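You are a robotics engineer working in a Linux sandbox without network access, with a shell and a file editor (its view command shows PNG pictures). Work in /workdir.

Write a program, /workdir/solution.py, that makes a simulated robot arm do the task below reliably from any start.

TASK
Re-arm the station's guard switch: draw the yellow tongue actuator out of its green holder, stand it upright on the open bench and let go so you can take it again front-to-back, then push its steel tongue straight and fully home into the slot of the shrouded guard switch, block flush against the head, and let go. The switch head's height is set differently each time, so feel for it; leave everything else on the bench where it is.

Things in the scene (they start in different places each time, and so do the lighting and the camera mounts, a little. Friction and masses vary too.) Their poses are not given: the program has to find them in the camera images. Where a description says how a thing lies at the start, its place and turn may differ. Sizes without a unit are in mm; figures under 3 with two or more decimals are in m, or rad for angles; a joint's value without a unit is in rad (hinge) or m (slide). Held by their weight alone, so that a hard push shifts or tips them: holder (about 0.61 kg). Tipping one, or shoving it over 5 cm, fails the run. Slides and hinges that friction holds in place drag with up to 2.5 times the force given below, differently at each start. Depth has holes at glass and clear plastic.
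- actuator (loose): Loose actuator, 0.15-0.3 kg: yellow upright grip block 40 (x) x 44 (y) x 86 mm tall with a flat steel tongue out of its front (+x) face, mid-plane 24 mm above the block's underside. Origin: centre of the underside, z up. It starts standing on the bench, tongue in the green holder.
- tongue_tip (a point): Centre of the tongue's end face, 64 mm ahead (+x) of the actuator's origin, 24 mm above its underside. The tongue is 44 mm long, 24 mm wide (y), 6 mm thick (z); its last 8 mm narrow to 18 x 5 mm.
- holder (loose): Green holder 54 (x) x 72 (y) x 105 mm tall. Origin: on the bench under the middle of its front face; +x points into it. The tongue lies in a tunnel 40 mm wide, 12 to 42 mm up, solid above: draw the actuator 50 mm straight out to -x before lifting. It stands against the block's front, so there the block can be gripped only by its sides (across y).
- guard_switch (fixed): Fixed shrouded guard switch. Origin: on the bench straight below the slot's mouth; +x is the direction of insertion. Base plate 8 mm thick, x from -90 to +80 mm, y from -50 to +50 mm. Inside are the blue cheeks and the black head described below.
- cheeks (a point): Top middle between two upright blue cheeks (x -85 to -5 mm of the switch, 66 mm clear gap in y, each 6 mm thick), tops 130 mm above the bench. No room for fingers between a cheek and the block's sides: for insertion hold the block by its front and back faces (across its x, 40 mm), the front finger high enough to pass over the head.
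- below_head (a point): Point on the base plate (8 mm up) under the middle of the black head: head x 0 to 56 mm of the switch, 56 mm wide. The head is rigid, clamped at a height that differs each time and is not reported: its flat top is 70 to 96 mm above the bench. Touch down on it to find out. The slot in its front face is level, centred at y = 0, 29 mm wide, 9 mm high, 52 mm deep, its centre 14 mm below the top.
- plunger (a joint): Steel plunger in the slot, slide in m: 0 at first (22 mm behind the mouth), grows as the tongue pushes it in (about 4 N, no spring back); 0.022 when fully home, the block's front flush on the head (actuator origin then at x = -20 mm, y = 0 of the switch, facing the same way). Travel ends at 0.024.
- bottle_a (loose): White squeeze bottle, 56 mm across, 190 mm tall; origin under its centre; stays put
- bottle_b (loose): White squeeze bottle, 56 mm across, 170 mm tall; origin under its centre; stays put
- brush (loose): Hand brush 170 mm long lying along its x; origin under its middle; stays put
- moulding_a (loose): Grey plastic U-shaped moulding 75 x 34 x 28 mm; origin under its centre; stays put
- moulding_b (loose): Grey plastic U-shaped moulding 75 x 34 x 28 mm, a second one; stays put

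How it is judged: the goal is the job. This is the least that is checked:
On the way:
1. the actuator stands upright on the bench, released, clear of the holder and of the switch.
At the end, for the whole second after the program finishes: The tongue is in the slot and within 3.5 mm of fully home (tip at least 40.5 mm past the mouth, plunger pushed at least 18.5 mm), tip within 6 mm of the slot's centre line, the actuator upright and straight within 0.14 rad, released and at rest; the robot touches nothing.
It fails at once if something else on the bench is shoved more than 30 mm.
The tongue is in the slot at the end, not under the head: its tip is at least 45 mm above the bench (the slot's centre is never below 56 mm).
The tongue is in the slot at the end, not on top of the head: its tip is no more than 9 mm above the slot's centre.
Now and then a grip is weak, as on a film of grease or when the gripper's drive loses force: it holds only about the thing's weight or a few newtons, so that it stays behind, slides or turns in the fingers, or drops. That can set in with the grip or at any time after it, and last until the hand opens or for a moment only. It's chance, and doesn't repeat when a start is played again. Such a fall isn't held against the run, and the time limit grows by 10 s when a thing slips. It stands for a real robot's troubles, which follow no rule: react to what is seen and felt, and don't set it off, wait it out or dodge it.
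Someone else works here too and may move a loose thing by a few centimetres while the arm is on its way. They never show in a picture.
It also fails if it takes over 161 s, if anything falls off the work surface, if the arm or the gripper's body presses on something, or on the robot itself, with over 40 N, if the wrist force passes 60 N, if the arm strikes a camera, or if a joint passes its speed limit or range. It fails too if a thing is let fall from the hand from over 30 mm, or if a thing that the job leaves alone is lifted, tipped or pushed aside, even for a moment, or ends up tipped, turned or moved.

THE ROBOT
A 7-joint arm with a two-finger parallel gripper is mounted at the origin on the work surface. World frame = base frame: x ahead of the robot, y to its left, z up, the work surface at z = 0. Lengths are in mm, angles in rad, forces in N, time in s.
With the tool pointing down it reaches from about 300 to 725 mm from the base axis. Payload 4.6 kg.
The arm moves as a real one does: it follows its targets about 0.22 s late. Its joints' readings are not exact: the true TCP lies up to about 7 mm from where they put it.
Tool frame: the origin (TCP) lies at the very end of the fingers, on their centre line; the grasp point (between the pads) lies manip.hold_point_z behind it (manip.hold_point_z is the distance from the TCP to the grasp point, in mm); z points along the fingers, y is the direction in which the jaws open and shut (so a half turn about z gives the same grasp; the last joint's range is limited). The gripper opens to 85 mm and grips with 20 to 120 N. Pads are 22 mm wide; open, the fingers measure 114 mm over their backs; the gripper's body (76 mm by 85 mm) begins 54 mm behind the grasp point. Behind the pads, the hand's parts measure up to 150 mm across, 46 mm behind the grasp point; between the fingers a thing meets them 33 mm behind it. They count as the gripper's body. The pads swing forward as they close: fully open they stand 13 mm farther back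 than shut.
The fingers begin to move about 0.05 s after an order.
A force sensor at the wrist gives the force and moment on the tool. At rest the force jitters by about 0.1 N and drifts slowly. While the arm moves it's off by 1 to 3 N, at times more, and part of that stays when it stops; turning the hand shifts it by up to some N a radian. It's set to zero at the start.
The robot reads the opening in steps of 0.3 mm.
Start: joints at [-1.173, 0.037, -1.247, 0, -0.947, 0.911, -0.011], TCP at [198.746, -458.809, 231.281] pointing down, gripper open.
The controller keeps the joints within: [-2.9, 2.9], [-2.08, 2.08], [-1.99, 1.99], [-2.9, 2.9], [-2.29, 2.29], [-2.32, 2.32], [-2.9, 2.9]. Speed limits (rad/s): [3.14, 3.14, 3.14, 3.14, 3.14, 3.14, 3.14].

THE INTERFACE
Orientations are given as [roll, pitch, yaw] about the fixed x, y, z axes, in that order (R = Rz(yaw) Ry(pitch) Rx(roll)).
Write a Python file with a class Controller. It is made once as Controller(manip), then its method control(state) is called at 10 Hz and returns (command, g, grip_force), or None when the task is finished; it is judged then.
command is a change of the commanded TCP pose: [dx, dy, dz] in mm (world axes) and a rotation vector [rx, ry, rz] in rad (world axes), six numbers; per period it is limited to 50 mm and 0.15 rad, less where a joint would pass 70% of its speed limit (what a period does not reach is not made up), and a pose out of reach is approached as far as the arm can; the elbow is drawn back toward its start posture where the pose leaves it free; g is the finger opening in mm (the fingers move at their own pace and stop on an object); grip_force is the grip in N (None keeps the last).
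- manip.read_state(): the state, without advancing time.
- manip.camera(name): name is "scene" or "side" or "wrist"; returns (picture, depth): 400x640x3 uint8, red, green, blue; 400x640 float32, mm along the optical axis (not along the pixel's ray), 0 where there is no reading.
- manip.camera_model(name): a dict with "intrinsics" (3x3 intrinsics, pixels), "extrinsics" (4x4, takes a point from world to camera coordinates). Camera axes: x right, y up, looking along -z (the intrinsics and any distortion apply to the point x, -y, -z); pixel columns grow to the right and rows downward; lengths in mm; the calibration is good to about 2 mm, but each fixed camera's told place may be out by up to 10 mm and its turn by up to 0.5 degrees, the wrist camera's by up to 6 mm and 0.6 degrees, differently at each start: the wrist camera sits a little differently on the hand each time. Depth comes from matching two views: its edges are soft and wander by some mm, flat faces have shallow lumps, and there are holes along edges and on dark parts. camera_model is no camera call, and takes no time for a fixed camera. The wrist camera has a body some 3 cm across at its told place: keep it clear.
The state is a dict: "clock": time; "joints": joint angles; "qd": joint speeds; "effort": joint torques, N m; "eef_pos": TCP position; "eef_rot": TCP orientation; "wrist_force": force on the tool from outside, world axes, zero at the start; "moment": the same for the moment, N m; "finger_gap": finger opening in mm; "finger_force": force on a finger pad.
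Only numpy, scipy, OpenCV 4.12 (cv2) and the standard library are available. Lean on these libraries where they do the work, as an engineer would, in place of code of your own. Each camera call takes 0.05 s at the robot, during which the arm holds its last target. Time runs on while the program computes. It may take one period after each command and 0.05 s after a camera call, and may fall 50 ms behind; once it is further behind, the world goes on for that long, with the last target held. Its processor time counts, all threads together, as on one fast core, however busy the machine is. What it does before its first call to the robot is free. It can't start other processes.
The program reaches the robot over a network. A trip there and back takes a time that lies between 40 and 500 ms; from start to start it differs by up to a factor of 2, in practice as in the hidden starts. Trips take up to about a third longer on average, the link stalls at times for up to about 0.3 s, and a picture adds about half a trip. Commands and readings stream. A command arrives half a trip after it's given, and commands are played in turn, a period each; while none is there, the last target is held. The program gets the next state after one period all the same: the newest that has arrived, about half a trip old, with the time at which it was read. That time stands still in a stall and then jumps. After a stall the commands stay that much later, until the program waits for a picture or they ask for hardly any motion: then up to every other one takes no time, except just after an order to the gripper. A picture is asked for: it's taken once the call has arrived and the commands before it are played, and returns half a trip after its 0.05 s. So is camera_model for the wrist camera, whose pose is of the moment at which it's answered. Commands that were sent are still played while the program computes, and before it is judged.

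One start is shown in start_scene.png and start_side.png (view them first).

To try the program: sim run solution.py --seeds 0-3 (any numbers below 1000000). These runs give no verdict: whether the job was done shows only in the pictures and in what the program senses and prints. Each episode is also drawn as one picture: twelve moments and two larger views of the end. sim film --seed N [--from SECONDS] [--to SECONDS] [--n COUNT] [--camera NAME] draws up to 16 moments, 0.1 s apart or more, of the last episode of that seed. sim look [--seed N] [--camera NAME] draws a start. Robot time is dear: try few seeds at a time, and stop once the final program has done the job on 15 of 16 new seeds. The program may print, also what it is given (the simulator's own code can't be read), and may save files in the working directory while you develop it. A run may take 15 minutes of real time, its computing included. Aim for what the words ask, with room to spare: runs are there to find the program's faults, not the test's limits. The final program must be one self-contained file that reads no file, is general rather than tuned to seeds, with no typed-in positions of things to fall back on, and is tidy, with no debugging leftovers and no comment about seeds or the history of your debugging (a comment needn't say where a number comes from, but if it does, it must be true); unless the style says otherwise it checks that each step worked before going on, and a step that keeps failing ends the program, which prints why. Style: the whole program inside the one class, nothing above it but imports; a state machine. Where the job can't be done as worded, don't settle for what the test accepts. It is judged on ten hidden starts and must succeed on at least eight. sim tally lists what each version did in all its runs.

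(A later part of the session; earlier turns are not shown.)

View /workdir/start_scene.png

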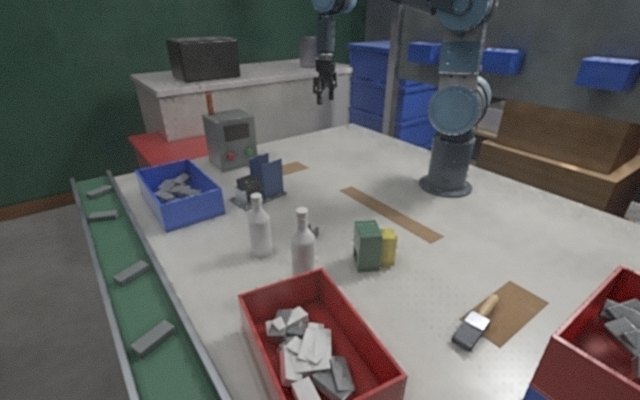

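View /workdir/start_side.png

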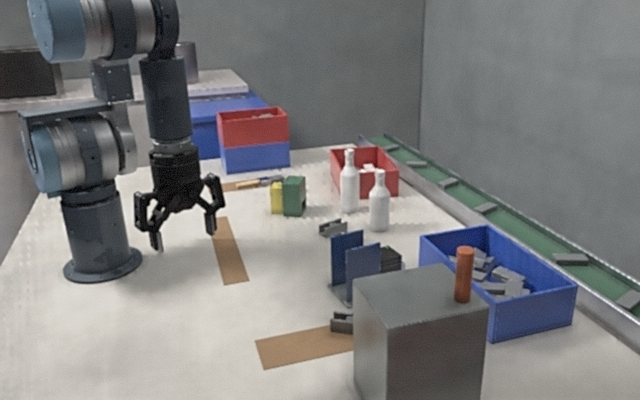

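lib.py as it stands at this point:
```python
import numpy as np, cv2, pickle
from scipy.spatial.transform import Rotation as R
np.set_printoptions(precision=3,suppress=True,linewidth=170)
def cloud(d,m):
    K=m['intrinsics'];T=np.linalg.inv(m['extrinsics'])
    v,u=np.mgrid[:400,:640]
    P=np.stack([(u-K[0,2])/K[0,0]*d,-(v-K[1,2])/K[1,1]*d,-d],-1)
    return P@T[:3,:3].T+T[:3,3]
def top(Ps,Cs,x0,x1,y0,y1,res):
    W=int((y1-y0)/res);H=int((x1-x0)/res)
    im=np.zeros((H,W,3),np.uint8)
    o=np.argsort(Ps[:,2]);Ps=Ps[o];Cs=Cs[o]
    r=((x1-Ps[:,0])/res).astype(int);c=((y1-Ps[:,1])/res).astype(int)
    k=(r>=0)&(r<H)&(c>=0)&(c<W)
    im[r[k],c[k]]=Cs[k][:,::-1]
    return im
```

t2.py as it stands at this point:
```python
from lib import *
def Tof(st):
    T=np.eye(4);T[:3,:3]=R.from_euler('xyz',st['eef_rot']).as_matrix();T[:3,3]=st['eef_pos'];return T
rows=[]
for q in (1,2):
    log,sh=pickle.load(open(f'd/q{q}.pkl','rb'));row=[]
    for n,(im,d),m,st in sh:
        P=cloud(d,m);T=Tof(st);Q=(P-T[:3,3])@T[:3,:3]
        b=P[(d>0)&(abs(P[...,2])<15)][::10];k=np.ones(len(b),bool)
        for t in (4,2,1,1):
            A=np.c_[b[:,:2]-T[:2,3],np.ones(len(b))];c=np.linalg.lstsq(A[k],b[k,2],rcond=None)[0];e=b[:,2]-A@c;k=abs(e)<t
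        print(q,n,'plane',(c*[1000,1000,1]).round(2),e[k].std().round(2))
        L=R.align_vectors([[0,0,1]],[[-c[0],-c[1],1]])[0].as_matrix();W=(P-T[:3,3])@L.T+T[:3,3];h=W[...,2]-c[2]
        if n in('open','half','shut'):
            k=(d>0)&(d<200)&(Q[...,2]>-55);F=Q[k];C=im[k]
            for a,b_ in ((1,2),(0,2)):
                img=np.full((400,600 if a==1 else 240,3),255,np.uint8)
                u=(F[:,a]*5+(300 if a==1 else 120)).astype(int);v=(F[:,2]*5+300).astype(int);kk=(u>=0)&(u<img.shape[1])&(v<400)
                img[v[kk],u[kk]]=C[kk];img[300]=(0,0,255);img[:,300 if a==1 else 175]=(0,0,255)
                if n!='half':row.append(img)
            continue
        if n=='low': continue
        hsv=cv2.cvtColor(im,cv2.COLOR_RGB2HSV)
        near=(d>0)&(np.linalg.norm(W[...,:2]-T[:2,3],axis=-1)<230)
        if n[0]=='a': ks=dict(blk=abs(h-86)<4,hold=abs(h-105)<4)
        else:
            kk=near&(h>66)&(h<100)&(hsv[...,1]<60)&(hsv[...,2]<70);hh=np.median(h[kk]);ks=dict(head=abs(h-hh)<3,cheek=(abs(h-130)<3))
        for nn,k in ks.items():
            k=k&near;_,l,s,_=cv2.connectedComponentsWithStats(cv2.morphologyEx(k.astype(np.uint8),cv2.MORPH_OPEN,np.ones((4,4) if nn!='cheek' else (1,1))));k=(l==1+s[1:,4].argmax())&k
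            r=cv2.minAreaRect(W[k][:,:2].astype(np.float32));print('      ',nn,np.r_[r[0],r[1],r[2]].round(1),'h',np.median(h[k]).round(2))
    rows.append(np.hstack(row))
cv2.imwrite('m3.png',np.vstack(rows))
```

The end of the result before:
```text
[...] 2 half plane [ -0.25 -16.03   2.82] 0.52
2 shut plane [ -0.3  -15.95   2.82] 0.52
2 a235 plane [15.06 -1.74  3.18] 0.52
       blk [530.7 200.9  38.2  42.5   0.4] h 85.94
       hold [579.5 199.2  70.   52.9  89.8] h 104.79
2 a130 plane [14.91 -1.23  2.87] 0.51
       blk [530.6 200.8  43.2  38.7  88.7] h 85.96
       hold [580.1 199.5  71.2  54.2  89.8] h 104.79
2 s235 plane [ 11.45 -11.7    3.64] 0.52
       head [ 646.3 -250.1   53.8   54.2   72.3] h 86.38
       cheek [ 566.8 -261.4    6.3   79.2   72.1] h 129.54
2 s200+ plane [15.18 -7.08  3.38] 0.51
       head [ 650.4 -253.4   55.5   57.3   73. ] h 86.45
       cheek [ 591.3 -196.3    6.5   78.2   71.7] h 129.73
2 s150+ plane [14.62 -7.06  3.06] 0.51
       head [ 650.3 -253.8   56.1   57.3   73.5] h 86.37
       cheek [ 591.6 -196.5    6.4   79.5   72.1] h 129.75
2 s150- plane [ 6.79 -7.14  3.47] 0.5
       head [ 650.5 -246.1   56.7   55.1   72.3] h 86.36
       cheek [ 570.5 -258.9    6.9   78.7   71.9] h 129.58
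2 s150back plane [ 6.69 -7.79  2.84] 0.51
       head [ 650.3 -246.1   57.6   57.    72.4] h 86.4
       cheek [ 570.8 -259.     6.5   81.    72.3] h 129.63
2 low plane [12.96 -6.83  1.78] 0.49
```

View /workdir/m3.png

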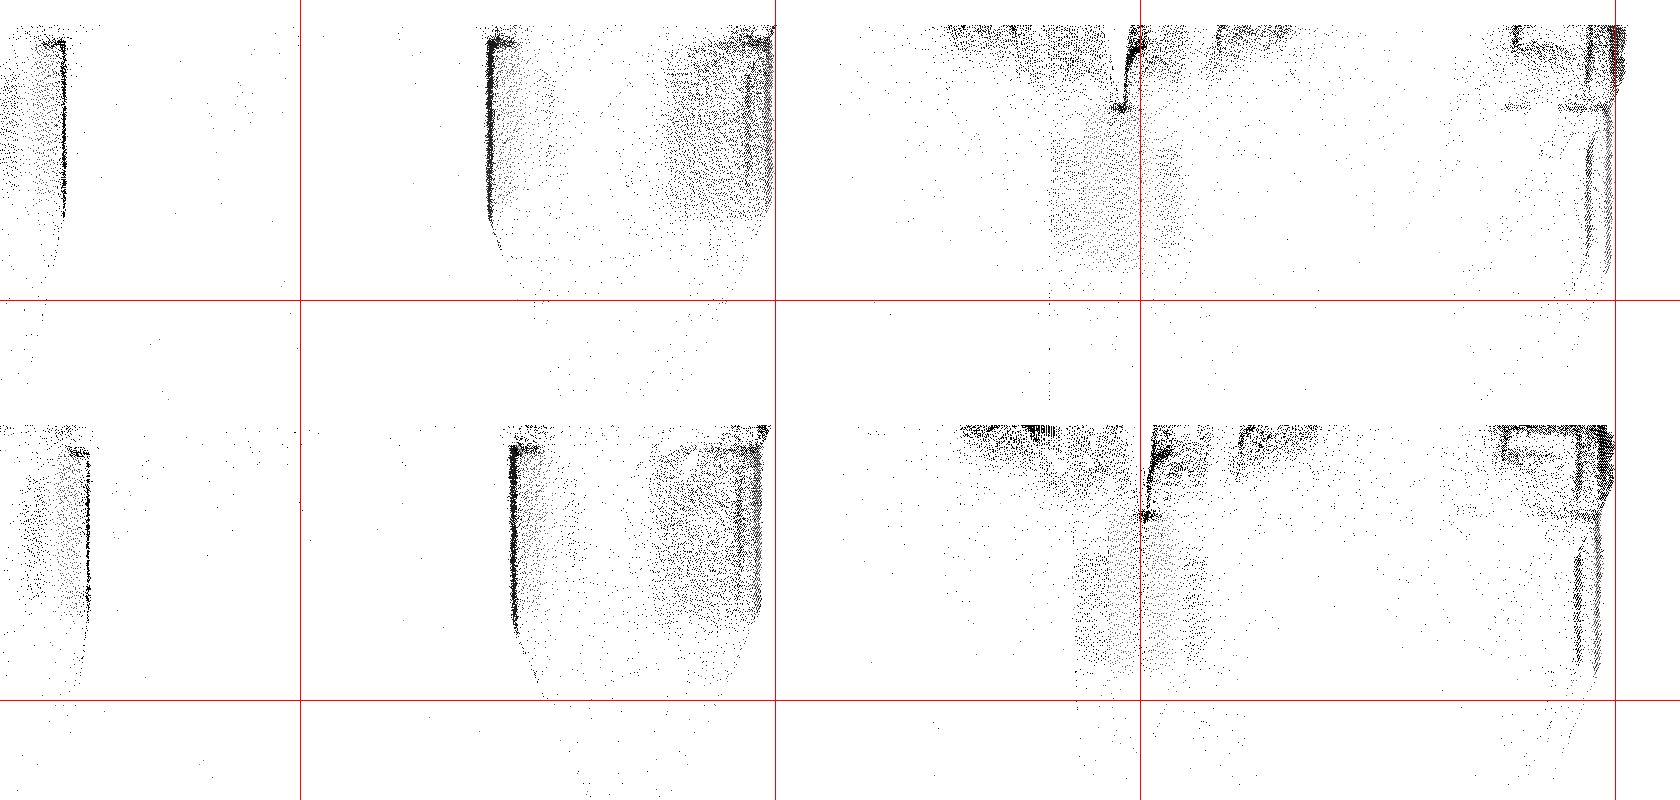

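```bash
cd /workdir; cat > solution.py <<'E'
from types import SimpleNamespace

import cv2
import numpy as np
from scipy.optimize import least_squares
from scipy.spatial import cKDTree
from scipy.spatial.transform import Rotation


class Controller:
    """Moves the tongue actuator from its holder into the guard switch.

    A state machine. Each state is a generator that yields once per control
    period and returns the next state. Undisturbed, the order is

        survey, locate_switch, inspect, grip_sides, draw, carry, stand, inspect,
        grip_ends, present, feel_head, enter, push_home, release, inspect.

    `inspect` looks at the actuator with an empty hand and picks the next step
    from how it lies, so it is also where the job resumes after a setback.
    Poses are 4x4 matrices; units are mm, rad, N and s.
    """

    class Setback(Exception):
        """A step did not work, but the job can go on."""

    PERIOD = 0.1
    MAX_SETBACKS = 3                # per state
    UP = np.array([0.0, 0.0, 1.0])

    # Actuator, in its own frame.
    BLOCK_CENTRE = np.array([0.0, 0.0, 43.0])
    BLOCK_HALF = np.array([20.0, 22.0, 43.0])
    TIP = np.array([64.0, 0.0, 24.0])
    TONGUE_UNDERSIDE = 21.0
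    TONGUE_LENGTH = 44.0

    # Holder and switch, in their own frames.
    HOLDER_TOP = 105.0
    CHEEK_TOP = 130.0
    CHEEK_CENTRE = np.array([-45.0, 36.0, 65.0])
    CHEEK_HALF = np.array([40.0, 3.0, 65.0])
    HEAD_HALF = 28.0
    SLOT_BELOW_TOP = 14.0
    PLATE_TOP = 8.0

    # Stations of the actuator's origin along the switch's x.
    X_STAND, X_GATE, X_CLEAR, X_FEEL, X_HOME = -195.0, -175.0, -69.0, -52.0, -20.0

    # Hand.
    OPEN, AJAR = 85.0, 72.0
    GRIP_FORCE = 80.0
    PAD_HALF_WIDTH = 11.0
    PAD_ROOT = -50.8                # tool z of the open pads' rear end
    GRIP_HIGH, GRIP_LOW = 56.0, 48.0    # TCP above the block's underside
    TRAVEL_Z = 235.0
    CARRY_LIFT = 8.0

    # Hue range and least saturation, on OpenCV's scale.
    COLOURS = {"yellow": (18, 38, 75), "green": (50, 92, 30), "blue": (100, 125, 45)}

    def __init__(self, manip):
        self.manip = manip
        self.reading = None         # newest robot state
        self.target = None          # commanded TCP pose
        self.sent = None            # commanded TCP pose of the previous period
        self.opening = self.OPEN
        self.squeeze = 20.0
        self.lens = None            # wrist camera intrinsics
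        self.mount = None           # wrist camera in the tool frame
        self.obstacles = None       # rows of x, y, height above the bench
        self.bench = None           # level frame on the bench, from the last wrist view
        self.switch = None
        self.head_top = None        # as seen
        self.slot_z = None          # actuator height that lines the tongue up, as felt
        self.actuator = None        # last known pose
        self.holder_gap = np.inf    # from the tongue's tip to the holder, negative inside it
        self.in_hand = None         # actuator in the tool frame while it is held
        self.held_gap = None
        self.has_stood = False
        self.setbacks = {}
        self.state = self.survey
        self.steps = self.state()

    def control(self, state):
        self.reading = state
        if self.target is None:
            self.target = self.tcp()
        self.sent = self.target
        while self.state is not None:
            try:
                self.watch_grip()
                next(self.steps)
                shift = self.target[:3, 3] - self.sent[:3, 3]
                turn = Rotation.from_matrix(self.target[:3, :3] @ self.sent[:3, :3].T)
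                return np.r_[shift, turn.as_rotvec()], self.opening, self.squeeze
            except StopIteration as finished:
                self.change_state(finished.value)
            except self.Setback as setback:
                self.change_state(self.recover if self.may_retry(setback) else None)
        return None

    def change_state(self, state):
        self.state = state
        self.steps = state() if state else None

    def may_retry(self, reason):
        name = self.state.__name__
        self.setbacks[name] = self.setbacks.get(name, 0) + 1
        retry = self.setbacks[name] <= self.MAX_SETBACKS
        verdict = "trying again" if retry else "it keeps failing, giving up"
        print(f"{self.reading['clock']:.1f} s, {name}: {reason}; {verdict}")
        return retry

    def require(self, condition, otherwise):
        if not condition:
            raise self.Setback(otherwise)

    def watch_grip(self):
        if self.in_hand is not None and self.reading["finger_gap"] < self.held_gap - 8:
            self.actuator, self.in_hand = self.tcp() @ self.in_hand, None
            raise self.Setback("the actuator slipped out of the hand")

    # ------------------------------------------------------------------ states

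    def survey(self):
        """Calibrate the wrist camera; find things roughly with the fixed cameras."""
        self.opening = self.OPEN
        yield from self.settle()
        self.calibrate_wrist()
        points, hsv = self.overview()
        height = points[:, 2]
        block = self.densest(points[self.coloured(hsv, "yellow") & (height > 35)], 40, "actuator")
        cheeks = self.densest(points[self.coloured(hsv, "blue") & (abs(height - 122) < 18)], 90, "switch")
        self.actuator = self.pose(*block, yaw=self.azimuth(block))
        self.switch = self.pose(*cheeks, yaw=self.azimuth(cheeks)) @ self.pose(-self.CHEEK_CENTRE[0])
        self.obstacles = np.empty((0, 3))
        self.add_obstacles(points[(height > 15) & (np.linalg.norm(points[:, :2] - block, axis=1) > 100)])
        return self.locate_switch

    def locate_switch(self):
        """Measure the switch from high up, then from close by in the inserting posture."""
        between = self.pose(self.CHEEK_CENTRE[0])
        yield from self.travel(self.end_grip(self.switch @ between, self.TRAVEL_Z))
        first, _ = self.fit_switch((yield from self.look()))
        yield from self.travel(self.end_grip(first @ between, self.CHEEK_TOP + 35))
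        view = yield from self.look()
        self.switch, head_top = self.fit_switch(view)
        shift, turn = self.difference(first, self.switch)
        self.require(shift < 5 and turn < 0.05, "two views of the switch disagree")
        self.head_top = head_top
        self.add_obstacles(view.points)
        return self.inspect

    def inspect(self):
        """Look at the actuator from above and decide what it needs next."""
        centre = self.apply(self.actuator, self.BLOCK_CENTRE)
        if np.linalg.norm(centre[:2] - self.target[:2, 3]) > 60:
            above = self.pose(*centre[:2], yaw=self.azimuth(centre))
            yield from self.travel(above @ self.hand(self.TRAVEL_Z))
        yield from self.sight_actuator()
        if self.in_slot():
            seat = np.linalg.inv(self.switch) @ self.actuator
            depth, aside, _ = self.apply(seat, self.TIP)
            skew = self.difference(self.switch, self.actuator)[1]
            report = f"tongue {depth:.1f} mm in, {aside:.1f} mm off centre, {skew:.3f} rad off straight"
            if depth > self.TONGUE_LENGTH - 2.5 and skew < 0.125:
                print(f"{self.reading['clock']:.1f} s, done: {report}")
                return None
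            return self.grip_ends if self.may_retry(f"not home: {report}") else None
        if self.tilt(self.actuator) > 0.2:
            return self.pick_up_fallen
        if self.holder_gap > 25 and self.room(self.actuator[:2, 3]) > 80:
            self.has_stood = True
        return self.grip_ends if self.has_stood and self.holder_gap > 25 else self.grip_sides

    def grip_sides(self):
        yield from self.take(lambda: self.actuator @ self.hand(self.GRIP_HIGH), 2 * self.BLOCK_HALF[1])
        return self.draw

    def draw(self):
        """Take the weight off the bench and pull the tongue straight out of the tunnel."""
        eased = self.held() @ self.pose(z=2)
        yield from self.move_held(eased, 20)
        yield from self.move_held(eased @ self.pose(min(self.holder_gap - 16, 0)), 45)
        view = yield from self.check_grip()
        self.require(self.gap_to_holder(view) > 5, "the tongue is still in the holder")
        return self.carry

    def carry(self):
        yield from self.transport(self.free_spot())
        return self.stand

    def stand(self):
        """Lower the actuator upright until it is felt to stand, and let go."""
        yield from self.sight_held()
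        x, y, _ = self.apply(np.linalg.inv(self.switch), self.actuator[:3, 3])
        floor = self.PLATE_TOP if -110 < x < 0 and abs(y) < 50 else 0.0
        spot = self.upright(self.actuator, floor)
        yield from self.move_held(spot @ self.pose(z=1.5), 50)
        landed = yield from self.probe(-self.UP, 5.0, 4.0)
        yield from self.let_go()
        self.require(landed is not None, "the bench was not felt under the actuator")
        return self.inspect

    def grip_ends(self):
        """Take the block by its front and back, on the bench or hanging in the slot."""
        def grip():
            if self.in_slot():
                x, y, _ = self.apply(np.linalg.inv(self.switch) @ self.actuator, self.TIP)
                return self.end_grip(self.switch @ self.pose(x - self.TIP[0], y, self.slot_z - 1), self.GRIP_LOW)
            return self.end_grip(self.actuator, self.GRIP_HIGH if self.in_lane(-140) else self.GRIP_LOW)

        yield from self.take(grip, 2 * self.BLOCK_HALF[0])
        return self.push_home if self.in_slot() else self.present

    def present(self):
        """Bring the actuator between the cheeks, tongue just short of the head and above it."""
        if not self.in_lane(self.X_STAND - 40):
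            yield from self.transport(self.station(self.X_GATE, 0))
        x, y, z = (np.linalg.inv(self.switch) @ self.held())[:3, 3]
        x, over = min(x, self.X_CLEAR), self.head_top - self.TONGUE_UNDERSIDE + 4
        yield from self.move_held(self.held() @ self.pose(z=3), 30)
        yield from self.move_held(self.station(x, max(z + 3, self.PLATE_TOP + 5)), 40)
        yield from self.check_grip()
        yield from self.move_held(self.station(self.X_CLEAR, max(z + 3, self.PLATE_TOP + 5)), 90)
        yield from self.move_held(self.station(self.X_CLEAR, over), 70)
        yield from self.check_grip()
        return self.feel_head

    def feel_head(self):
        """Touch the tongue down on the head; the slot lies a known way below."""
        expected = self.head_top - self.TONGUE_UNDERSIDE
        yield from self.move_held(self.station(self.X_FEEL, expected + 4), 40)
        yield from self.move_held(self.station(self.X_FEEL, expected + 1.5), 15)
        touch = yield from self.probe(-self.UP, 6.0, 2.5)
        self.require(touch is not None, "the head was not felt under the tongue")
        felt = (np.linalg.inv(self.switch) @ touch @ self.in_hand)[2, 3] + self.TONGUE_UNDERSIDE
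        print(f"{self.reading['clock']:.1f} s, head's top felt at {felt:.1f} mm, seen at {self.head_top:.1f} mm")
        self.slot_z = felt - self.SLOT_BELOW_TOP - self.TIP[2]
        yield from self.move_held(self.station(self.X_FEEL, expected + 3), 20)
        yield from self.move_held(self.station(self.X_CLEAR, expected + 3), 40)
        yield from self.move_held(self.station(self.X_CLEAR, self.slot_z), 40)
        yield from self.check_grip()
        return self.enter

    def enter(self):
        """Ease the tip through the slot's mouth."""
        yield from self.move_held(self.station(-self.TIP[0] - 1.5, self.slot_z), 15)
        blocked = yield from self.probe(self.switch[:3, 0], 6.0, 8.0, lead=1.5)
        self.require(blocked is None, "the tongue missed the slot")
        return self.push_home

    def push_home(self):
        """Push against the plunger, then creep on until the block meets the head."""
        ahead = self.switch[:3, 0]
        left = self.X_HOME - (np.linalg.inv(self.switch) @ self.held())[0, 3]
        jammed = yield from self.probe(ahead, max(left - 1.5, 0), 22.0, lead=6.0)
        self.require(jammed is None, "the tongue jammed in the slot")
        stop = yield from self.probe(ahead, 7.0, 14.0, lead=1.0)
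        self.require(stop is not None, "the block was not felt to meet the head")
        return self.release

    def release(self):
        """Rest the tongue on the slot's floor and let go."""
        yield from self.move_held(self.held() @ self.pose(z=-1), 5)
        yield from self.let_go()
        return self.inspect

    def pick_up_fallen(self):
        """Grip a toppled actuator with the hand leaning half its tilt, and turn it upright."""
        raise self.Setback("fallen")
        yield

    def recover(self):
        """After a setback: put down what is held, clear the hand and find the actuator again."""
        yield from self.settle()
        if self.in_hand is not None:
            yield from self.sight_held()
            x, _, z = (np.linalg.inv(self.switch) @ self.actuator)[:3, 3]
            if self.in_slot() and x > self.X_HOME - 24:
                yield from self.let_go()
                return self.inspect
            if self.in_lane(self.X_CLEAR - 2):
                yield from self.move(self.shifted(self.target, (self.X_CLEAR - 2 - x) * self.switch[:3, 0]), 30)
            return self.stand
        yield from self.let_go()
        yield from self.move(self.shifted(self.target, (self.TRAVEL_Z - self.target[2, 3]) * self.UP), 200)
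        if self.head_top is None:
            return self.survey
        view = yield from self.look()
        if len(view.block) > 150:
            place = self.apply(view.bench, np.median(view.block, axis=0))[:2]
        else:
            points, hsv = self.overview()
            place = self.densest(points[self.coloured(hsv, "yellow") & (points[:, 2] > 30)], 40, "actuator")
        centre = self.apply(self.actuator, self.BLOCK_CENTRE)
        self.actuator = self.shifted(self.actuator, np.r_[place - centre[:2], 0])
        return self.inspect

    # ---------------------------------------------------------------- handling

    def take(self, grip, width):
        """Hover over grip() until a fresh look confirms it, then go down and close."""
        self.opening = self.AJAR
        for _ in range(4):
            planned = grip()
            yield from self.travel(self.shifted(planned, 62 * self.UP))
            yield from self.sight_actuator()
            shift, turn = self.difference(planned, grip())
            if shift < 5 and turn < 0.1:
                break
        else:
            raise self.Setback("the actuator is somewhere else at every look")
        yield from self.move(self.shifted(grip(), 45 * self.UP), 90)
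        yield from self.move(grip(), 60, limit=20.0)
        self.opening, self.squeeze = width + 6, self.GRIP_FORCE
        yield from self.wait(2)
        yield from self.move_fingers(width - 6, 30)
        self.opening = 0.0
        yield from self.wait_for(lambda: self.reading["finger_force"] > self.GRIP_FORCE / 2, 1.5)
        yield from self.settle()
        gap = self.reading["finger_gap"]
        self.require(abs(gap - width) < 3, f"the fingers closed to {gap:.1f} mm, not {width:.0f} mm")
        self.in_hand, self.held_gap = self.between_pads(np.linalg.inv(self.tcp()) @ self.actuator), gap

    def let_go(self):
        """Open gently and back the hand off along its fingers."""
        if self.in_hand is not None:
            self.actuator, self.in_hand = self.held(), None
        self.opening = self.reading["finger_gap"] - 2
        yield from self.move_fingers(min(self.opening + 12, self.OPEN), 15)
        yield from self.move_fingers(self.AJAR, 80)
        yield from self.wait_for(lambda: self.reading["finger_gap"] > self.AJAR - 10, 2.0)
        self.require(self.reading["finger_gap"] > self.AJAR - 10, "the hand did not open")
        yield from self.move(self.target @ self.pose(z=-70), 90)

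    def check_grip(self):
        """Make sure by eye that the actuator has not slid or turned in the fingers."""
        before = self.in_hand
        view = yield from self.sight_held()
        shift, turn = self.difference(before, self.in_hand)
        self.require(shift < 2.5 and turn < 0.05,
                     f"the actuator moved in the fingers by {shift:.1f} mm and {turn:.2f} rad")
        return view

    def between_pads(self, in_hand):
        """The nearest pose in the tool frame that is square to the pads and midway between them."""
        axis = in_hand[:3, np.argmax(abs(in_hand[1, :3]))]
        square = Rotation.align_vectors([[0, np.sign(axis[1]), 0]], [axis])[0].as_matrix() @ in_hand[:3, :3]
        centre = self.apply(in_hand, self.BLOCK_CENTRE) * [1, 0, 1]
        return self.frame(square, centre - square @ self.BLOCK_CENTRE)

    def held(self):
        return self.target @ self.in_hand

    def hand(self, height, yaw=0.0):
        """A tool pose pointing down, above the origin of the frame it is applied to."""
        return self.pose(z=height, yaw=yaw) @ np.diag([1.0, -1.0, -1.0, 1.0])

    def end_grip(self, base, height):
        """Of the two tool poses with the jaws along base's x, the one that twists the wrist less."""
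        return min((base @ self.hand(height, yaw) for yaw in (np.pi / 2, -np.pi / 2)),
                   key=lambda tool: abs(self.twist(tool)))

    def station(self, x, z):
        return self.switch @ self.pose(x, 0, z)

    def in_lane(self, start):
        """Whether the actuator is lined up with the switch, beyond x = start."""
        x, y, _ = self.apply(np.linalg.inv(self.switch) @ self.actuator, self.BLOCK_CENTRE)
        return start < x < 0 and abs(y) < 20 and self.switch[:3, 0] @ self.actuator[:3, 0] > 0.8

    def in_slot(self):
        x, y, z = self.apply(np.linalg.inv(self.switch) @ self.actuator, self.TIP)
        return (self.slot_z is not None and self.in_lane(-self.TIP[0]) and x > 5 and abs(y) < 10
                and abs(z - self.head_top + self.SLOT_BELOW_TOP) < 8)

    # ---------------------------------------------------------------- planning

    def add_obstacles(self, points):
        """Keep the highest point over each 5 mm cell of the bench."""
        points = np.vstack([self.obstacles, points[points[:, 2] > 6]])
        points = points[np.argsort(-points[:, 2])]
        cells = np.round(points[:, :2] / 5) @ [1, 4096]
        self.obstacles = points[np.unique(cells, return_index=True)[1]]

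    def room(self, places):
        """Distance to the obstacles, overlooking a few stray points."""
        return cKDTree(self.obstacles[:, :2]).query(places, k=4)[0][..., -1]

    def free_spot(self):
        """The open piece of bench in easy reach that is nearest the way into the switch."""
        grid = np.mgrid[-150:151:10, -300:301:10, 0:1].reshape(3, -1).T
        places = self.apply(self.station(self.X_STAND, 0), grid)[:, :2]
        reach = np.linalg.norm(places, axis=1)
        grid = grid[(reach > 345) & (reach < 650) & (self.room(places) > 92)]
        self.require(len(grid), "there is no open bench to stand the actuator on")
        return self.station(self.X_STAND, 0) @ self.pose(*grid[np.linalg.norm(grid, axis=1).argmin()])

    def lift_needed(self, start, end):
        """How high the actuator must go for it and the hand to clear all between two poses."""
        lift = self.CARRY_LIFT
        for share in np.linspace(0, 1, 2 + int(self.difference(start, end)[0] / 20)):
            place = (1 - share) * start[:2, 3] + share * end[:2, 3]
            yaw = self.yaw(start) + share * self.wrap(self.yaw(end) - self.yaw(start))
            near = self.obstacles[abs(self.obstacles[:, :2] - place).max(axis=1) < 100]
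            x, y, height = self.apply(np.linalg.inv(self.pose(*place, yaw=yaw)), near).T
            below_actuator = (x > -36) & (x < self.TIP[0] + 10) & (abs(y) < 45)
            needs = np.r_[height[below_actuator] + 15, height[np.hypot(x, y) < 95] - 100]
            if len(needs) > 3:
                lift = max(lift, np.sort(needs)[-3])
        return lift

    def transport(self, goal):
        """Carry the actuator to above goal, backing up first if that avoids climbing over things."""
        start, goal = self.upright(self.held()), self.upright(goal)
        routes = []
        for back in range(0, 161, 40):
            via = start @ self.pose(-back)
            if back == 0 or np.linalg.norm(via[:2, 3]) > 345:
                routes.append((max(self.lift_needed(start, via), self.lift_needed(via, goal)), back, via))
        lift, _, via = min(routes, key=lambda route: route[0] + route[1] / 50)
        for waypoint in (start, via, goal):
            yield from self.move_held(self.shifted(waypoint, (start[2, 3] + lift - waypoint[2, 3]) * self.UP), 140)

    # ------------------------------------------------------------------ motion

    def tcp(self):
        return self.frame(Rotation.from_euler("xyz", self.reading["eef_rot"]).as_matrix(), self.reading["eef_pos"])

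    def twist(self, tool):
        """The hand's yaw relative to the arm's plane, which the last joint has to provide."""
        return self.wrap(self.yaw(tool) - self.azimuth(tool[:3, 3]))

    def wait(self, periods):
        for _ in range(periods):
            yield

    def wait_for(self, condition, timeout):
        deadline = self.reading["clock"] + timeout
        while not condition() and self.reading["clock"] < deadline:
            yield

    def settle(self):
        def at_rest():
            shift, turn = self.difference(self.target, self.tcp())
            return shift < 0.8 and turn < 0.004 and abs(self.reading["qd"]).max() < 0.006

        yield
        yield from self.wait_for(at_rest, 1.4)

    def move(self, goal, speed, limit=None, arc=False):
        """Move smoothly, straight or round the base; back off if the force changes by over limit."""
        def coordinates(tool):
            x, y, z = tool[:3, 3]
            bearing = self.azimuth((x, y))
            roll, pitch, _ = Rotation.from_matrix((tool @ self.hand(0))[:3, :3]).as_euler("xyz")
            place = (np.hypot(x, y), bearing) if arc else (x, y)
            return np.array([*place, z, roll, pitch, bearing + self.twist(tool)])

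        origin, force = self.target, self.reading["wrist_force"]
        start, end = coordinates(origin), coordinates(goal)
        duration = max(self.difference(origin, goal)[0] / speed, np.linalg.norm((end - start)[3:]) / 0.9,
                       abs(self.twist(goal) - self.twist(origin)) / 1.2)
        periods = int(duration / self.PERIOD) + (3 if duration > 0.01 else 1)
        for share in (1 - np.cos(np.linspace(0, np.pi, periods + 1)[1:])) / 2:
            a, b, z, *angles = start + share * (end - start)
            place = (a * np.cos(b), a * np.sin(b), z) if arc else (a, b, z)
            self.target = self.frame(Rotation.from_euler("xyz", angles).as_matrix(), place) @ self.hand(0)
            yield
            if limit and np.linalg.norm(self.reading["wrist_force"] - force) > limit:
                yield from self.move(origin, 200)
                raise self.Setback("the hand met something on its way")

    def move_held(self, goal, speed):
        yield from self.move(goal @ np.linalg.inv(self.in_hand), speed)

    def travel(self, goal):
        """Move the empty hand: up, across (at travel height if it is far), down."""
        far = np.linalg.norm(goal[:2, 3] - self.target[:2, 3]) > 60
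        level = max(goal[2, 3], self.target[2, 3], self.TRAVEL_Z if far else 0)
        yield from self.move(self.shifted(self.target, (level - self.target[2, 3]) * self.UP), 200)
        yield from self.move(self.shifted(goal, (level - goal[2, 3]) * self.UP), 300, arc=True)
        yield from self.move(goal, 170)

    def probe(self, direction, distance, force, lead=0.7):
        """Advance until the opposing force has risen by force; return the TCP pose there, or None.

        The target never runs more than lead ahead of the last reported position,
        which bounds the contact force however late the readings are.
        """
        yield from self.settle()
        start, origin, rest = self.target, self.reading["eef_pos"], self.reading["wrist_force"]
        deadline = self.reading["clock"] + 2 + 1.5 * distance / lead
        ordered = 0.0
        while self.reading["clock"] < deadline:
            reached = (self.reading["eef_pos"] - origin) @ direction
            if (rest - self.reading["wrist_force"]) @ direction > force:
                contact = self.tcp()
                self.target = self.shifted(start, reached * direction)
                yield
                return contact
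            if ordered >= distance and reached > distance - 0.6:
                break
            ordered = max(ordered, min(ordered + lead / 6, reached + lead, distance))
            self.target = self.shifted(start, ordered * direction)
            yield
        return None

    # -------------------------------------------------------------- perception

    def capture(self, name, lens):
        """A camera's points in its own frame, their colours, and which are off the depth edges."""
        picture, depth = self.manip.camera(name)
        kernel = np.ones((3, 3), np.uint8)
        spread = cv2.dilate(depth, kernel) - cv2.erode(np.where(depth > 0, depth, np.float32(1e6)), kernel)
        rows, columns = np.indices(depth.shape)
        points = np.dstack([(columns - lens[0, 2]) / lens[0, 0] * depth,
                            (lens[1, 2] - rows) / lens[1, 1] * depth, -depth])
        hsv = cv2.cvtColor(cv2.blur(picture, (3, 3)), cv2.COLOR_RGB2HSV)
        return points, hsv, (depth > 0) & (spread < 0.04 * np.minimum(depth, 800))

    def coloured(self, hsv, colour):
        low, high, saturation = self.COLOURS[colour]
        return (hsv[..., 0] >= low) & (hsv[..., 0] <= high) & (hsv[..., 1] > saturation) & (hsv[..., 2] > 20)

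    def overview(self):
        """Points within the arm's reach from both fixed cameras, z above the bench, and their colours."""
        clouds, colours = [], []
        for name in ("scene", "side"):
            model = self.manip.camera_model(name)
            points, hsv, good = self.capture(name, model["intrinsics"])
            points, hsv = self.apply(np.linalg.inv(model["extrinsics"]), points[good]), hsv[good]
            reach = np.linalg.norm(points[:, :2], axis=1)
            keep = (reach > 220) & (reach < 800) & (points[:, 0] > 0) & (abs(points[:, 2] - 90) < 115)
            clouds.append(self.apply(np.linalg.inv(self.fit_bench(points[keep], np.zeros(2))), points[keep]))
            colours.append(hsv[keep])
        return np.vstack(clouds), np.vstack(colours)

    def densest(self, points, radius, what):
        self.require(len(points) > 10, f"the {what} is not in sight")
        places = self.thinned(points, 500)[:, :2]
        return np.median(places[max(cKDTree(places).query_ball_point(places, radius), key=len)], axis=0)

    def fit_bench(self, points, pivot):
        """The world frame, raised and tilted about pivot so that z = 0 is the bench as seen."""
        points = self.thinned(points[abs(points[:, 2]) < 25], 4000)
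        self.require(len(points) > 200, "the bench is not in sight")
        terms = np.c_[points[:, :2] - pivot, np.ones(len(points))]
        plane = np.array([0, 0, np.median(points[:, 2])])
        for tolerance in (10, 5, 3, 1.5):
            near = abs(terms @ plane - points[:, 2]) < tolerance
            plane = np.linalg.lstsq(terms[near], points[near, 2], rcond=None)[0]
        slope = Rotation.from_rotvec([plane[1], -plane[0], 0]).as_matrix()
        return self.frame(slope, (*pivot, plane[2])) @ self.pose(*-pivot)

    def calibrate_wrist(self):
        """Correct the wrist camera's told place by where it sees the open finger pads."""
        model = self.manip.camera_model("wrist")
        self.lens = model["intrinsics"]
        points, _, good = self.capture("wrist", self.lens)
        self.reading = self.manip.read_state()
        told = np.linalg.inv(model["extrinsics"] @ self.tcp())
        x, y, z = self.apply(told, points[good]).T

        def face(values):
            self.require(len(values) > 20, "the finger pads are not in sight")
            values = self.thinned(values, 800)
            close = abs(values[:, None] - values) < 0.6
            return values[close[close.sum(axis=1).argmax()]].mean()

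        half_gap = self.reading["finger_gap"] / 2
        pads = (abs(z - self.PAD_ROOT - 19) < 11) & (abs(x) < 20) & (abs(abs(y) - half_gap) < 14)
        off_y = (face(y[pads & (y > 0)]) + face(y[pads & (y < 0)])) / 2
        edges = abs(abs(y - off_y) - half_gap - 3) < 2
        off_x = face(x[pads & edges]) - self.PAD_HALF_WIDTH
        off_z = face(z[edges & (abs(x - off_x) < 9) & (abs(z - self.PAD_ROOT) < 8)]) - self.PAD_ROOT
        self.mount = self.shifted(told, -np.array([off_x, off_y, off_z]))

    def look(self):
        """Come to rest and take a wrist view. Its points are in the bench frame, the hand left out."""
        yield from self.settle()
        points, hsv, good = self.capture("wrist", self.lens)
        self.reading = self.manip.read_state()
        self.target = self.sent = tool = self.tcp()
        points = self.apply(self.mount, points[good])
        world = self.apply(tool, points)
        self.bench = self.fit_bench(world, tool[:2, 3])
        level = self.apply(np.linalg.inv(self.bench), world)

        yellow = self.coloured(hsv, "yellow")
        yellow[good] &= level[:, 2] > 10
        yellow = cv2.erode(yellow.astype(np.uint8), np.ones((3, 3), np.uint8))
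        patches = cv2.connectedComponents(yellow)[1][good]
        sizes = np.bincount(patches[level[:, 2] > 32], minlength=2)
        block = level[patches == 1 + sizes[1:].argmax()] if sizes[1:].any() else level[:0]

        scene = ~((points[:, 2] < 25) & (abs(points[:, 0]) < 50) & (abs(points[:, 1]) < 95))
        scene &= np.linalg.norm(points[:, :2], axis=1) < 300
        return SimpleNamespace(bench=self.bench, points=level[scene], hsv=hsv[good][scene], block=block)

    def fit_switch(self, view):
        """The switch's pose and the height of its head."""
        guess = self.apply(self.switch, [self.CHEEK_CENTRE[0], 0, 0])
        near = (np.linalg.norm(view.points[:, :2] - guess[:2], axis=1) < 160) & (view.points[:, 2] > 45)
        points, blue = view.points[near], self.coloured(view.hsv[near], "blue")
        rims = points[blue & (abs(points[:, 2] - self.CHEEK_TOP + 5) < 8)]
        self.require(len(rims) > 50, "the switch's cheeks are not in sight")
        centre, _, angle = cv2.minAreaRect(rims[:, :2].astype(np.float32))

        def head_heights(pose):
            x, y, z = self.apply(np.linalg.inv(pose), points).T
            return z[(abs(x - self.HEAD_HALF) < 22) & (abs(y) < 22) & (abs(z - 83) < 17) & ~blue]

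        def on_cheeks(pose):
            return np.mean(abs(abs(self.apply(np.linalg.inv(pose), rims)[:, 1]) - self.CHEEK_CENTRE[1]) < 7)

        rough = max((self.pose(*centre, yaw=np.radians(angle + turn)) @ self.pose(-self.CHEEK_CENTRE[0])
                     for turn in range(0, 360, 90)), key=lambda pose: (on_cheeks(pose) > 0.7, len(head_heights(pose))))
        self.require(len(head_heights(rough)) > 100, "the switch's head is not in sight")
        top = np.median(head_heights(rough))

        def distances(change, cloud):
            local = self.apply(np.linalg.inv(rough @ self.pose(*change[:2], yaw=change[2] / 50)), cloud)
            local[:, 1] = abs(local[:, 1])
            head = self.box_distance(local - [self.HEAD_HALF, 0, top - 15], [self.HEAD_HALF, self.HEAD_HALF, 15])
            return np.minimum(head, self.box_distance(local - self.CHEEK_CENTRE, self.CHEEK_HALF))

        cloud = self.thinned(points[distances(np.zeros(3), points) < 5], 2500)
        fit = least_squares(distances, np.zeros(3), args=(cloud,), loss="soft_l1", f_scale=0.5, max_nfev=25)
        self.require(np.median(abs(fit.fun)) < 1.2, "what is seen does not fit the switch")
        return view.bench @ rough @ self.pose(*fit.x[:2], yaw=fit.x[2] / 50), top

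    def sight_actuator(self):
        """Measure the free actuator, however it lies, and what stands round it."""
        view = yield from self.look()
        self.require(len(view.block) > 150, "the actuator is not in sight")
        found = self.fit_block(view.block, self.guess_block(view))
        self.actuator = view.bench @ found
        if self.tilt(found) < 0.06 and not self.in_slot():
            self.actuator = self.upright(self.actuator, found[2, 3])
        self.holder_gap = self.gap_to_holder(view)
        local = self.apply(np.linalg.inv(found), view.points)
        own = self.box_distance(local - [22, 0, 43], [42, 22, 43]) < 14
        self.add_obstacles(view.points[~own | self.coloured(view.hsv, "green") & (view.points[:, 2] > 95)])

    def sight_held(self):
        """Measure how the actuator sits in the fingers."""
        view = yield from self.look()
        expected, self.actuator, self.in_hand = self.in_hand, self.held(), None
        points = self.apply(np.linalg.inv(self.target) @ view.bench, view.block)
        self.require(np.sum(np.linalg.norm(points, axis=1) < 50) > 150, "the actuator is not in the hand")
        self.in_hand = self.fit_block(points, expected, free=(0, 2, 4))
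        self.actuator = self.held()
        return view

    def guess_block(self, view):
        """A rough pose from the block's uppermost face; the tongue or the holder tells its front."""
        points = self.thinned(view.block, 2000)
        a, b, c = points[np.random.default_rng(0).integers(len(points), size=(3, 200))]
        normals = np.cross(b - a, c - a)
        normals /= np.linalg.norm(normals, axis=1, keepdims=True) + 1e-9
        inliers = (abs(normals @ points.T - np.sum(normals * a, axis=1)[:, None]) < 1.5) & (abs(normals[:, 2:]) > 0.68)
        face = points[inliers[inliers.sum(axis=1).argmax()]]
        self.require(len(face) > 60, "no upper face of the actuator is in sight")
        normal = np.linalg.eigh(np.cov(face.T))[1][:, 0]
        plane = self.frame(Rotation.align_vectors([normal * np.sign(normal[2])], [self.UP])[0].as_matrix(),
                           face.mean(axis=0))
        centre, size, angle = cv2.minAreaRect(self.apply(np.linalg.inv(plane), face)[:, :2].astype(np.float32))
        plane = plane @ self.pose(*centre, yaw=np.radians(angle + (90 if size[1] > size[0] else 0)))

        candidates = []
        for pitch in ((90, -90) if max(size) > 58 else (0,)):
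            for spin in range(0, 360, 90):
                turn = Rotation.from_euler("zy", [spin, pitch], degrees=True).as_matrix()
                sunk = abs(turn[2]) @ self.BLOCK_HALF
                candidates.append(plane @ self.frame(turn, -sunk * self.UP) @ self.pose(*-self.BLOCK_CENTRE))

        near = (np.linalg.norm(view.points - plane[:3, 3], axis=1) < 120) & (view.points[:, 2] > 12)
        around = view.points[near]
        holder = self.coloured(view.hsv[near], "green") & (abs(around[:, 2] - self.HOLDER_TOP) < 4)

        def evidence(pose):
            x, y, z = self.apply(np.linalg.inv(pose), around).T
            ahead = (x > 26) & (x < self.TIP[0]) & (abs(y) < 14)
            covered = np.bincount((x[ahead & ((abs(z - self.TIP[2]) < 6) | holder)] / 4).astype(int))
            return np.sum(covered > 3) + np.trace(pose[:3, :3].T @ self.actuator[:3, :3]) * 1.5

        return max(candidates, key=evidence)

    def fit_block(self, points, guess, free=range(6)):
        """Refine the block's pose; free picks among x, y, z and turns about them, in the points' frame."""
        points, centre = self.thinned(points, 900), self.apply(guess, self.BLOCK_CENTRE)

        def changed(values):
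            change = np.zeros(6)
            change[list(free)] = values
            turn = Rotation.from_rotvec(change[3:] / 40).as_matrix()
            return self.frame(turn, centre + change[:3]) @ self.pose(*-centre) @ guess

        def residuals(values):
            local = self.apply(np.linalg.inv(changed(values)), points) - self.BLOCK_CENTRE
            return np.r_[self.box_distance(local, self.BLOCK_HALF), 0.3 * values]

        fit = least_squares(residuals, np.zeros(len(free)), loss="soft_l1", f_scale=0.5, max_nfev=40)
        self.require(np.median(abs(fit.fun)) < 1.2, "what is seen does not fit the actuator")
        return changed(fit.x)

    def gap_to_holder(self, view):
        top = view.points[self.coloured(view.hsv, "green") & (abs(view.points[:, 2] - self.HOLDER_TOP) < 4)]
        x, y, _ = self.apply(np.linalg.inv(self.actuator) @ view.bench, top).T
        ahead = x[(x > 0) & (abs(y) < 40)]
        return np.percentile(ahead, 2) - self.TIP[0] if len(ahead) > 150 else np.inf

    # ---------------------------------------------------------------- geometry

    def pose(self, x=0.0, y=0.0, z=0.0, yaw=0.0):
        cos, sin = np.cos(yaw), np.sin(yaw)
        return self.frame([[cos, -sin, 0], [sin, cos, 0], [0, 0, 1]], (x, y, z))

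    def shifted(self, pose, offset):
        return self.frame(pose[:3, :3], pose[:3, 3] + offset)

    def upright(self, actuator, height=0.0):
        """The actuator's pose stood straight, at a height above the bench."""
        level = np.linalg.inv(self.bench) @ actuator
        return self.bench @ self.pose(*self.apply(level, self.BLOCK_CENTRE)[:2], height, self.yaw(level))

    def yaw(self, pose):
        return self.azimuth(pose[:3, 0])

    @staticmethod
    def frame(rotation, origin):
        pose = np.eye(4)
        pose[:3, :3], pose[:3, 3] = rotation, origin
        return pose

    @staticmethod
    def apply(pose, points):
        return points @ pose[:3, :3].T + pose[:3, 3]

    @staticmethod
    def difference(a, b):
        """Distance and angle between two poses."""
        return np.linalg.norm(a[:3, 3] - b[:3, 3]), Rotation.from_matrix(a[:3, :3].T @ b[:3, :3]).magnitude()

    @staticmethod
    def tilt(pose):
        return np.arccos(np.clip(pose[2, 2], -1, 1))

    @staticmethod
    def azimuth(vector):
        return np.arctan2(vector[1], vector[0])

    @staticmethod
    def wrap(angle):
        return (angle + np.pi) % (2 * np.pi) - np.pi

    @staticmethod
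    def thinned(rows, most):
        return rows[::len(rows) // most + 1]

    @staticmethod
    def box_distance(points, half):
        """Signed distance to the surface of a box centred on the origin."""
        beyond = abs(points) - half
        return np.linalg.norm(np.maximum(beyond, 0), axis=1) + np.minimum(beyond.max(axis=1), 0)
E
cat > wrap.txt <<'E'


import pickle, time
Base = Controller
class Spy:
    def __init__(s, m): s.m=m; s.shots=[]; s.hold_point_z=m.hold_point_z
    def read_state(s): return s.m.read_state()
    def camera_model(s,n): return s.m.camera_model(n)
    def camera(s,n):
        r=s.m.camera(n); c=s.c
        s.shots.append(dict(name=n,pic=r,st=s.m.read_state(),state=c.state.__name__,mem={k:getattr(c,k) for k in 'lens mount switch head_top slot_z actuator in_hand obstacles'.split()})); return r
class Controller(Base):
    def __init__(s,m):
        spy=Spy(m); spy.c=s; s.log=[]; s.cpu=0
        np.set_printoptions(precision=2,suppress=True,linewidth=170)
        Base.__init__(s,spy)
    def d(s,T): return np.r_[T[:3,3],np.degrees(Rotation.from_matrix(T[:3,:3]).as_euler('xyz'))].round(1)
    def change_state(s,st):
        F=[np.linalg.norm(l[0]['wrist_force']) for l in s.log[getattr(s,'i0',0):]] or [0]; s.i0=len(s.log)
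        n=s.state.__name__
        x=''
        if n=='survey' and s.mount is not None: x=s.mount[:3,3]
        if n=='locate_switch': x=s.d(s.switch)
        if n=='inspect': x=(s.d(s.actuator),round(s.holder_gap,1))
        if s.in_hand is not None: x=('inhand',s.d(s.in_hand),round(s.reading['finger_gap'],1),round(s.reading['finger_force']))
        print(f"# {s.reading['clock']:.1f} end {n} F{max(F):.0f}",x)
        Base.change_state(s,st)
    def control(s,st):
        try: r=Base.control(s,st)
        except Exception:
            import traceback; print(traceback.format_exc()); r=None
        s.log.append((st,s.target,s.opening,s.state and s.state.__name__,s.in_hand))
        if r is None or (st['clock']>158 and not s.cpu):
            s.cpu=1;fn='d/r_%d.pkl'%(int(s.manip.shots[0]['pic'][0].sum())%1000000); print(fn)
            pickle.dump((s.log,s.manip.shots,s.switch),open(fn,'wb'))
        return r
E
cat > go.sh <<'E'
#!/bin/bash
cat solution.py wrap.txt $2 > dev.py
sim run dev.py --seeds $1 > o.txt
python3 - <<'P'
import re,os
for l in open('o.txt'):
    m=re.match(r'seed (\d+):',l)
    if m: s=m[1]
    if l.strip().endswith('.pkl') and os.path.exists(l.strip()): os.rename(l.strip(),f'd/r{s}.pkl')
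P
cat o.txt >> all.txt
E
chmod +x go.sh
cat > t3.py <<'E'
from lib import *
from solution import Controller
import time
def run(g):
    try:
        while 1: next(g)
    except StopIteration as e: return e.value
def d(T): return np.r_[T[:3,3],np.degrees(R.from_matrix(T[:3,:3]).as_euler('xyz'))].round(1)
class M:
    def camera(s,n): return s.o[n][0]
    def camera_model(s,n): return s.o[n][1]
    def read_state(s): return s.o['st']
Controller.settle=lambda s: iter(())
if __name__=='__main__':
  for q in range(8):
    m=M();m.o=pickle.load(open(f'd/s{q}.pkl','rb'));c=Controller(m);c.reading=m.o['st'];t=time.process_time();run(c.survey())
    print(q,c.mount[:3,3]-[69.65,-17.89,-142.5],d(c.actuator),d(c.switch),len(c.obstacles),time.process_time()-t)
    if q in(1,2):
        sh=pickle.load(open(f'd/q{q}.pkl','rb'))[1]
        for n,pic,mo,st in sh[5:10]+sh[3:5]:
            m.o={'wrist':(pic,mo),'st':st};t=time.process_time()
            if n[0]=='s': v=run(c.look());c.switch,c.head_top=c.fit_switch(v);c.add_obstacles(v.points);print('  ',n,d(c.switch),c.head_top,time.process_time()-t)
            else: run(c.sight_actuator());print('  ',n,d(c.actuator),c.holder_gap,time.process_time()-t)
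        sp=c.free_spot();print(d(np.linalg.inv(c.switch)@sp),[c.lift_needed(c.actuator@c.pose(-b),sp) for b in(60,100,140)])
E
python3 t3.py
```

```text
0 [ 2.003 -1.33   1.145] [605.1 305.5   0.    0.    0.   26.8] [ 466.7 -259.1    0.     0.     0.   -29. ] 1751 0.639105606
1 [1.274 4.637 0.93 ] [ 575.5 -224.8    0.     0.     0.   -21.3] [458.  336.2   0.    0.    0.   36.3] 1780 0.810488045
   s235 [466.3 341.9   4.1   0.5  -0.5  -3.3] 81.67180467996185 0.4779782789999998
   s200+ [462.4 340.9   3.9   0.2  -0.6  -3.2] 81.69606178622647 0.5559244839999997
   s150+ [462.3 341.    3.7   0.2  -0.6  -3.1] 81.64930823020426 0.4199622089999999
   s150- [463.9 372.1   4.5   0.5  -0.8  -4.1] 81.80119390241838 0.5131328779999995
   s150back [462.4 343.5   5.5   0.6  -0.8  -3.1] 81.74385587106153 0.4686078689999995
   a235 [ 577.8 -210.7    4.    -0.6   -0.1   38.2] -38.98493847478467 0.5101672700000002
   a130 [ 576.5 -210.4    3.5   -0.5   -0.1   37.7] -26.02559389341065 0.6530093629999998
[-255.  170.    0.    0.    0.    0.] [np.float64(145.80324064420756), np.float64(132.33786287935277), np.float64(30.803240644207563)]
2 [ 3.45  -0.152 -0.566] [531.5 195.2   0.    0.    0.   20.2] [ 620.6 -257.1    0.     0.     0.   -22.5] 1700 0.4799885760000002
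   s235 [ 629.  -245.     4.8   -0.4   -0.8  -17.6] 86.37997539373839 0.31836354899999986
   s200+ [ 626.8 -243.     4.8   -0.1   -1.   -17.7] 86.39917881741536 0.38116854
   s150+ [ 626.  -242.5    4.3   -0.1   -0.9  -17.7] 86.40297269146063 0.3033320770000003
   s150- [ 631.6 -219.     4.3   -0.3   -0.5  -13.7] 86.4460496835737 0.31886532099999876
   s150back [ 624.7 -242.6    4.6   -0.3   -0.5  -17.7] 86.42556607261857 0.2878789460000011
   a235 [538.9 201.3   3.8  -0.   -0.9  -3.9] -40.234141516556065 0.465215842000001
   a130 [536.8 202.5   3.5  -0.1  -0.9  -1.2] -24.831321631649224 0.41368304100000053
[-345. -250.   -0.    0.    0.   -0.] [np.float64(27.990195308576613), np.float64(28.581748392534273), np.float64(28.454229448959914)]
3 [-1.335  0.265  1.878] [ 468.1 -341.     0.     0.     0.   -36.1] [439.6 312.8   0.    0.    0.   35.4] 1794 0.652704559
4 [-2.223  0.487 -4.678] [530.8 315.6   0.    0.    0.   30.7] [ 633.  -268.6    0.     0.     0.   -23. ] 1587 0.6469911039999996
5 [-4.955 -0.86  -2.879] [ 565.5 -354.6    0.     0.     0.   -32.1] [526.6 380.6   0.    0.    0.   35.9] 1829 0.5756835989999995
6 [-0.84  -1.205  4.053] [503.   94.    0.    0.    0.   10.6] [ 659.6 -135.     0.     0.     0.   -11.6] 1712 0.8113681059999998
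7 [-1.027  2.442  1.05 ] [ 450.5 -168.3    0.     0.     0.   -20.5] [509.6 204.5   0.    0.    0.   21.9] 1908 0.5451361739999996
```

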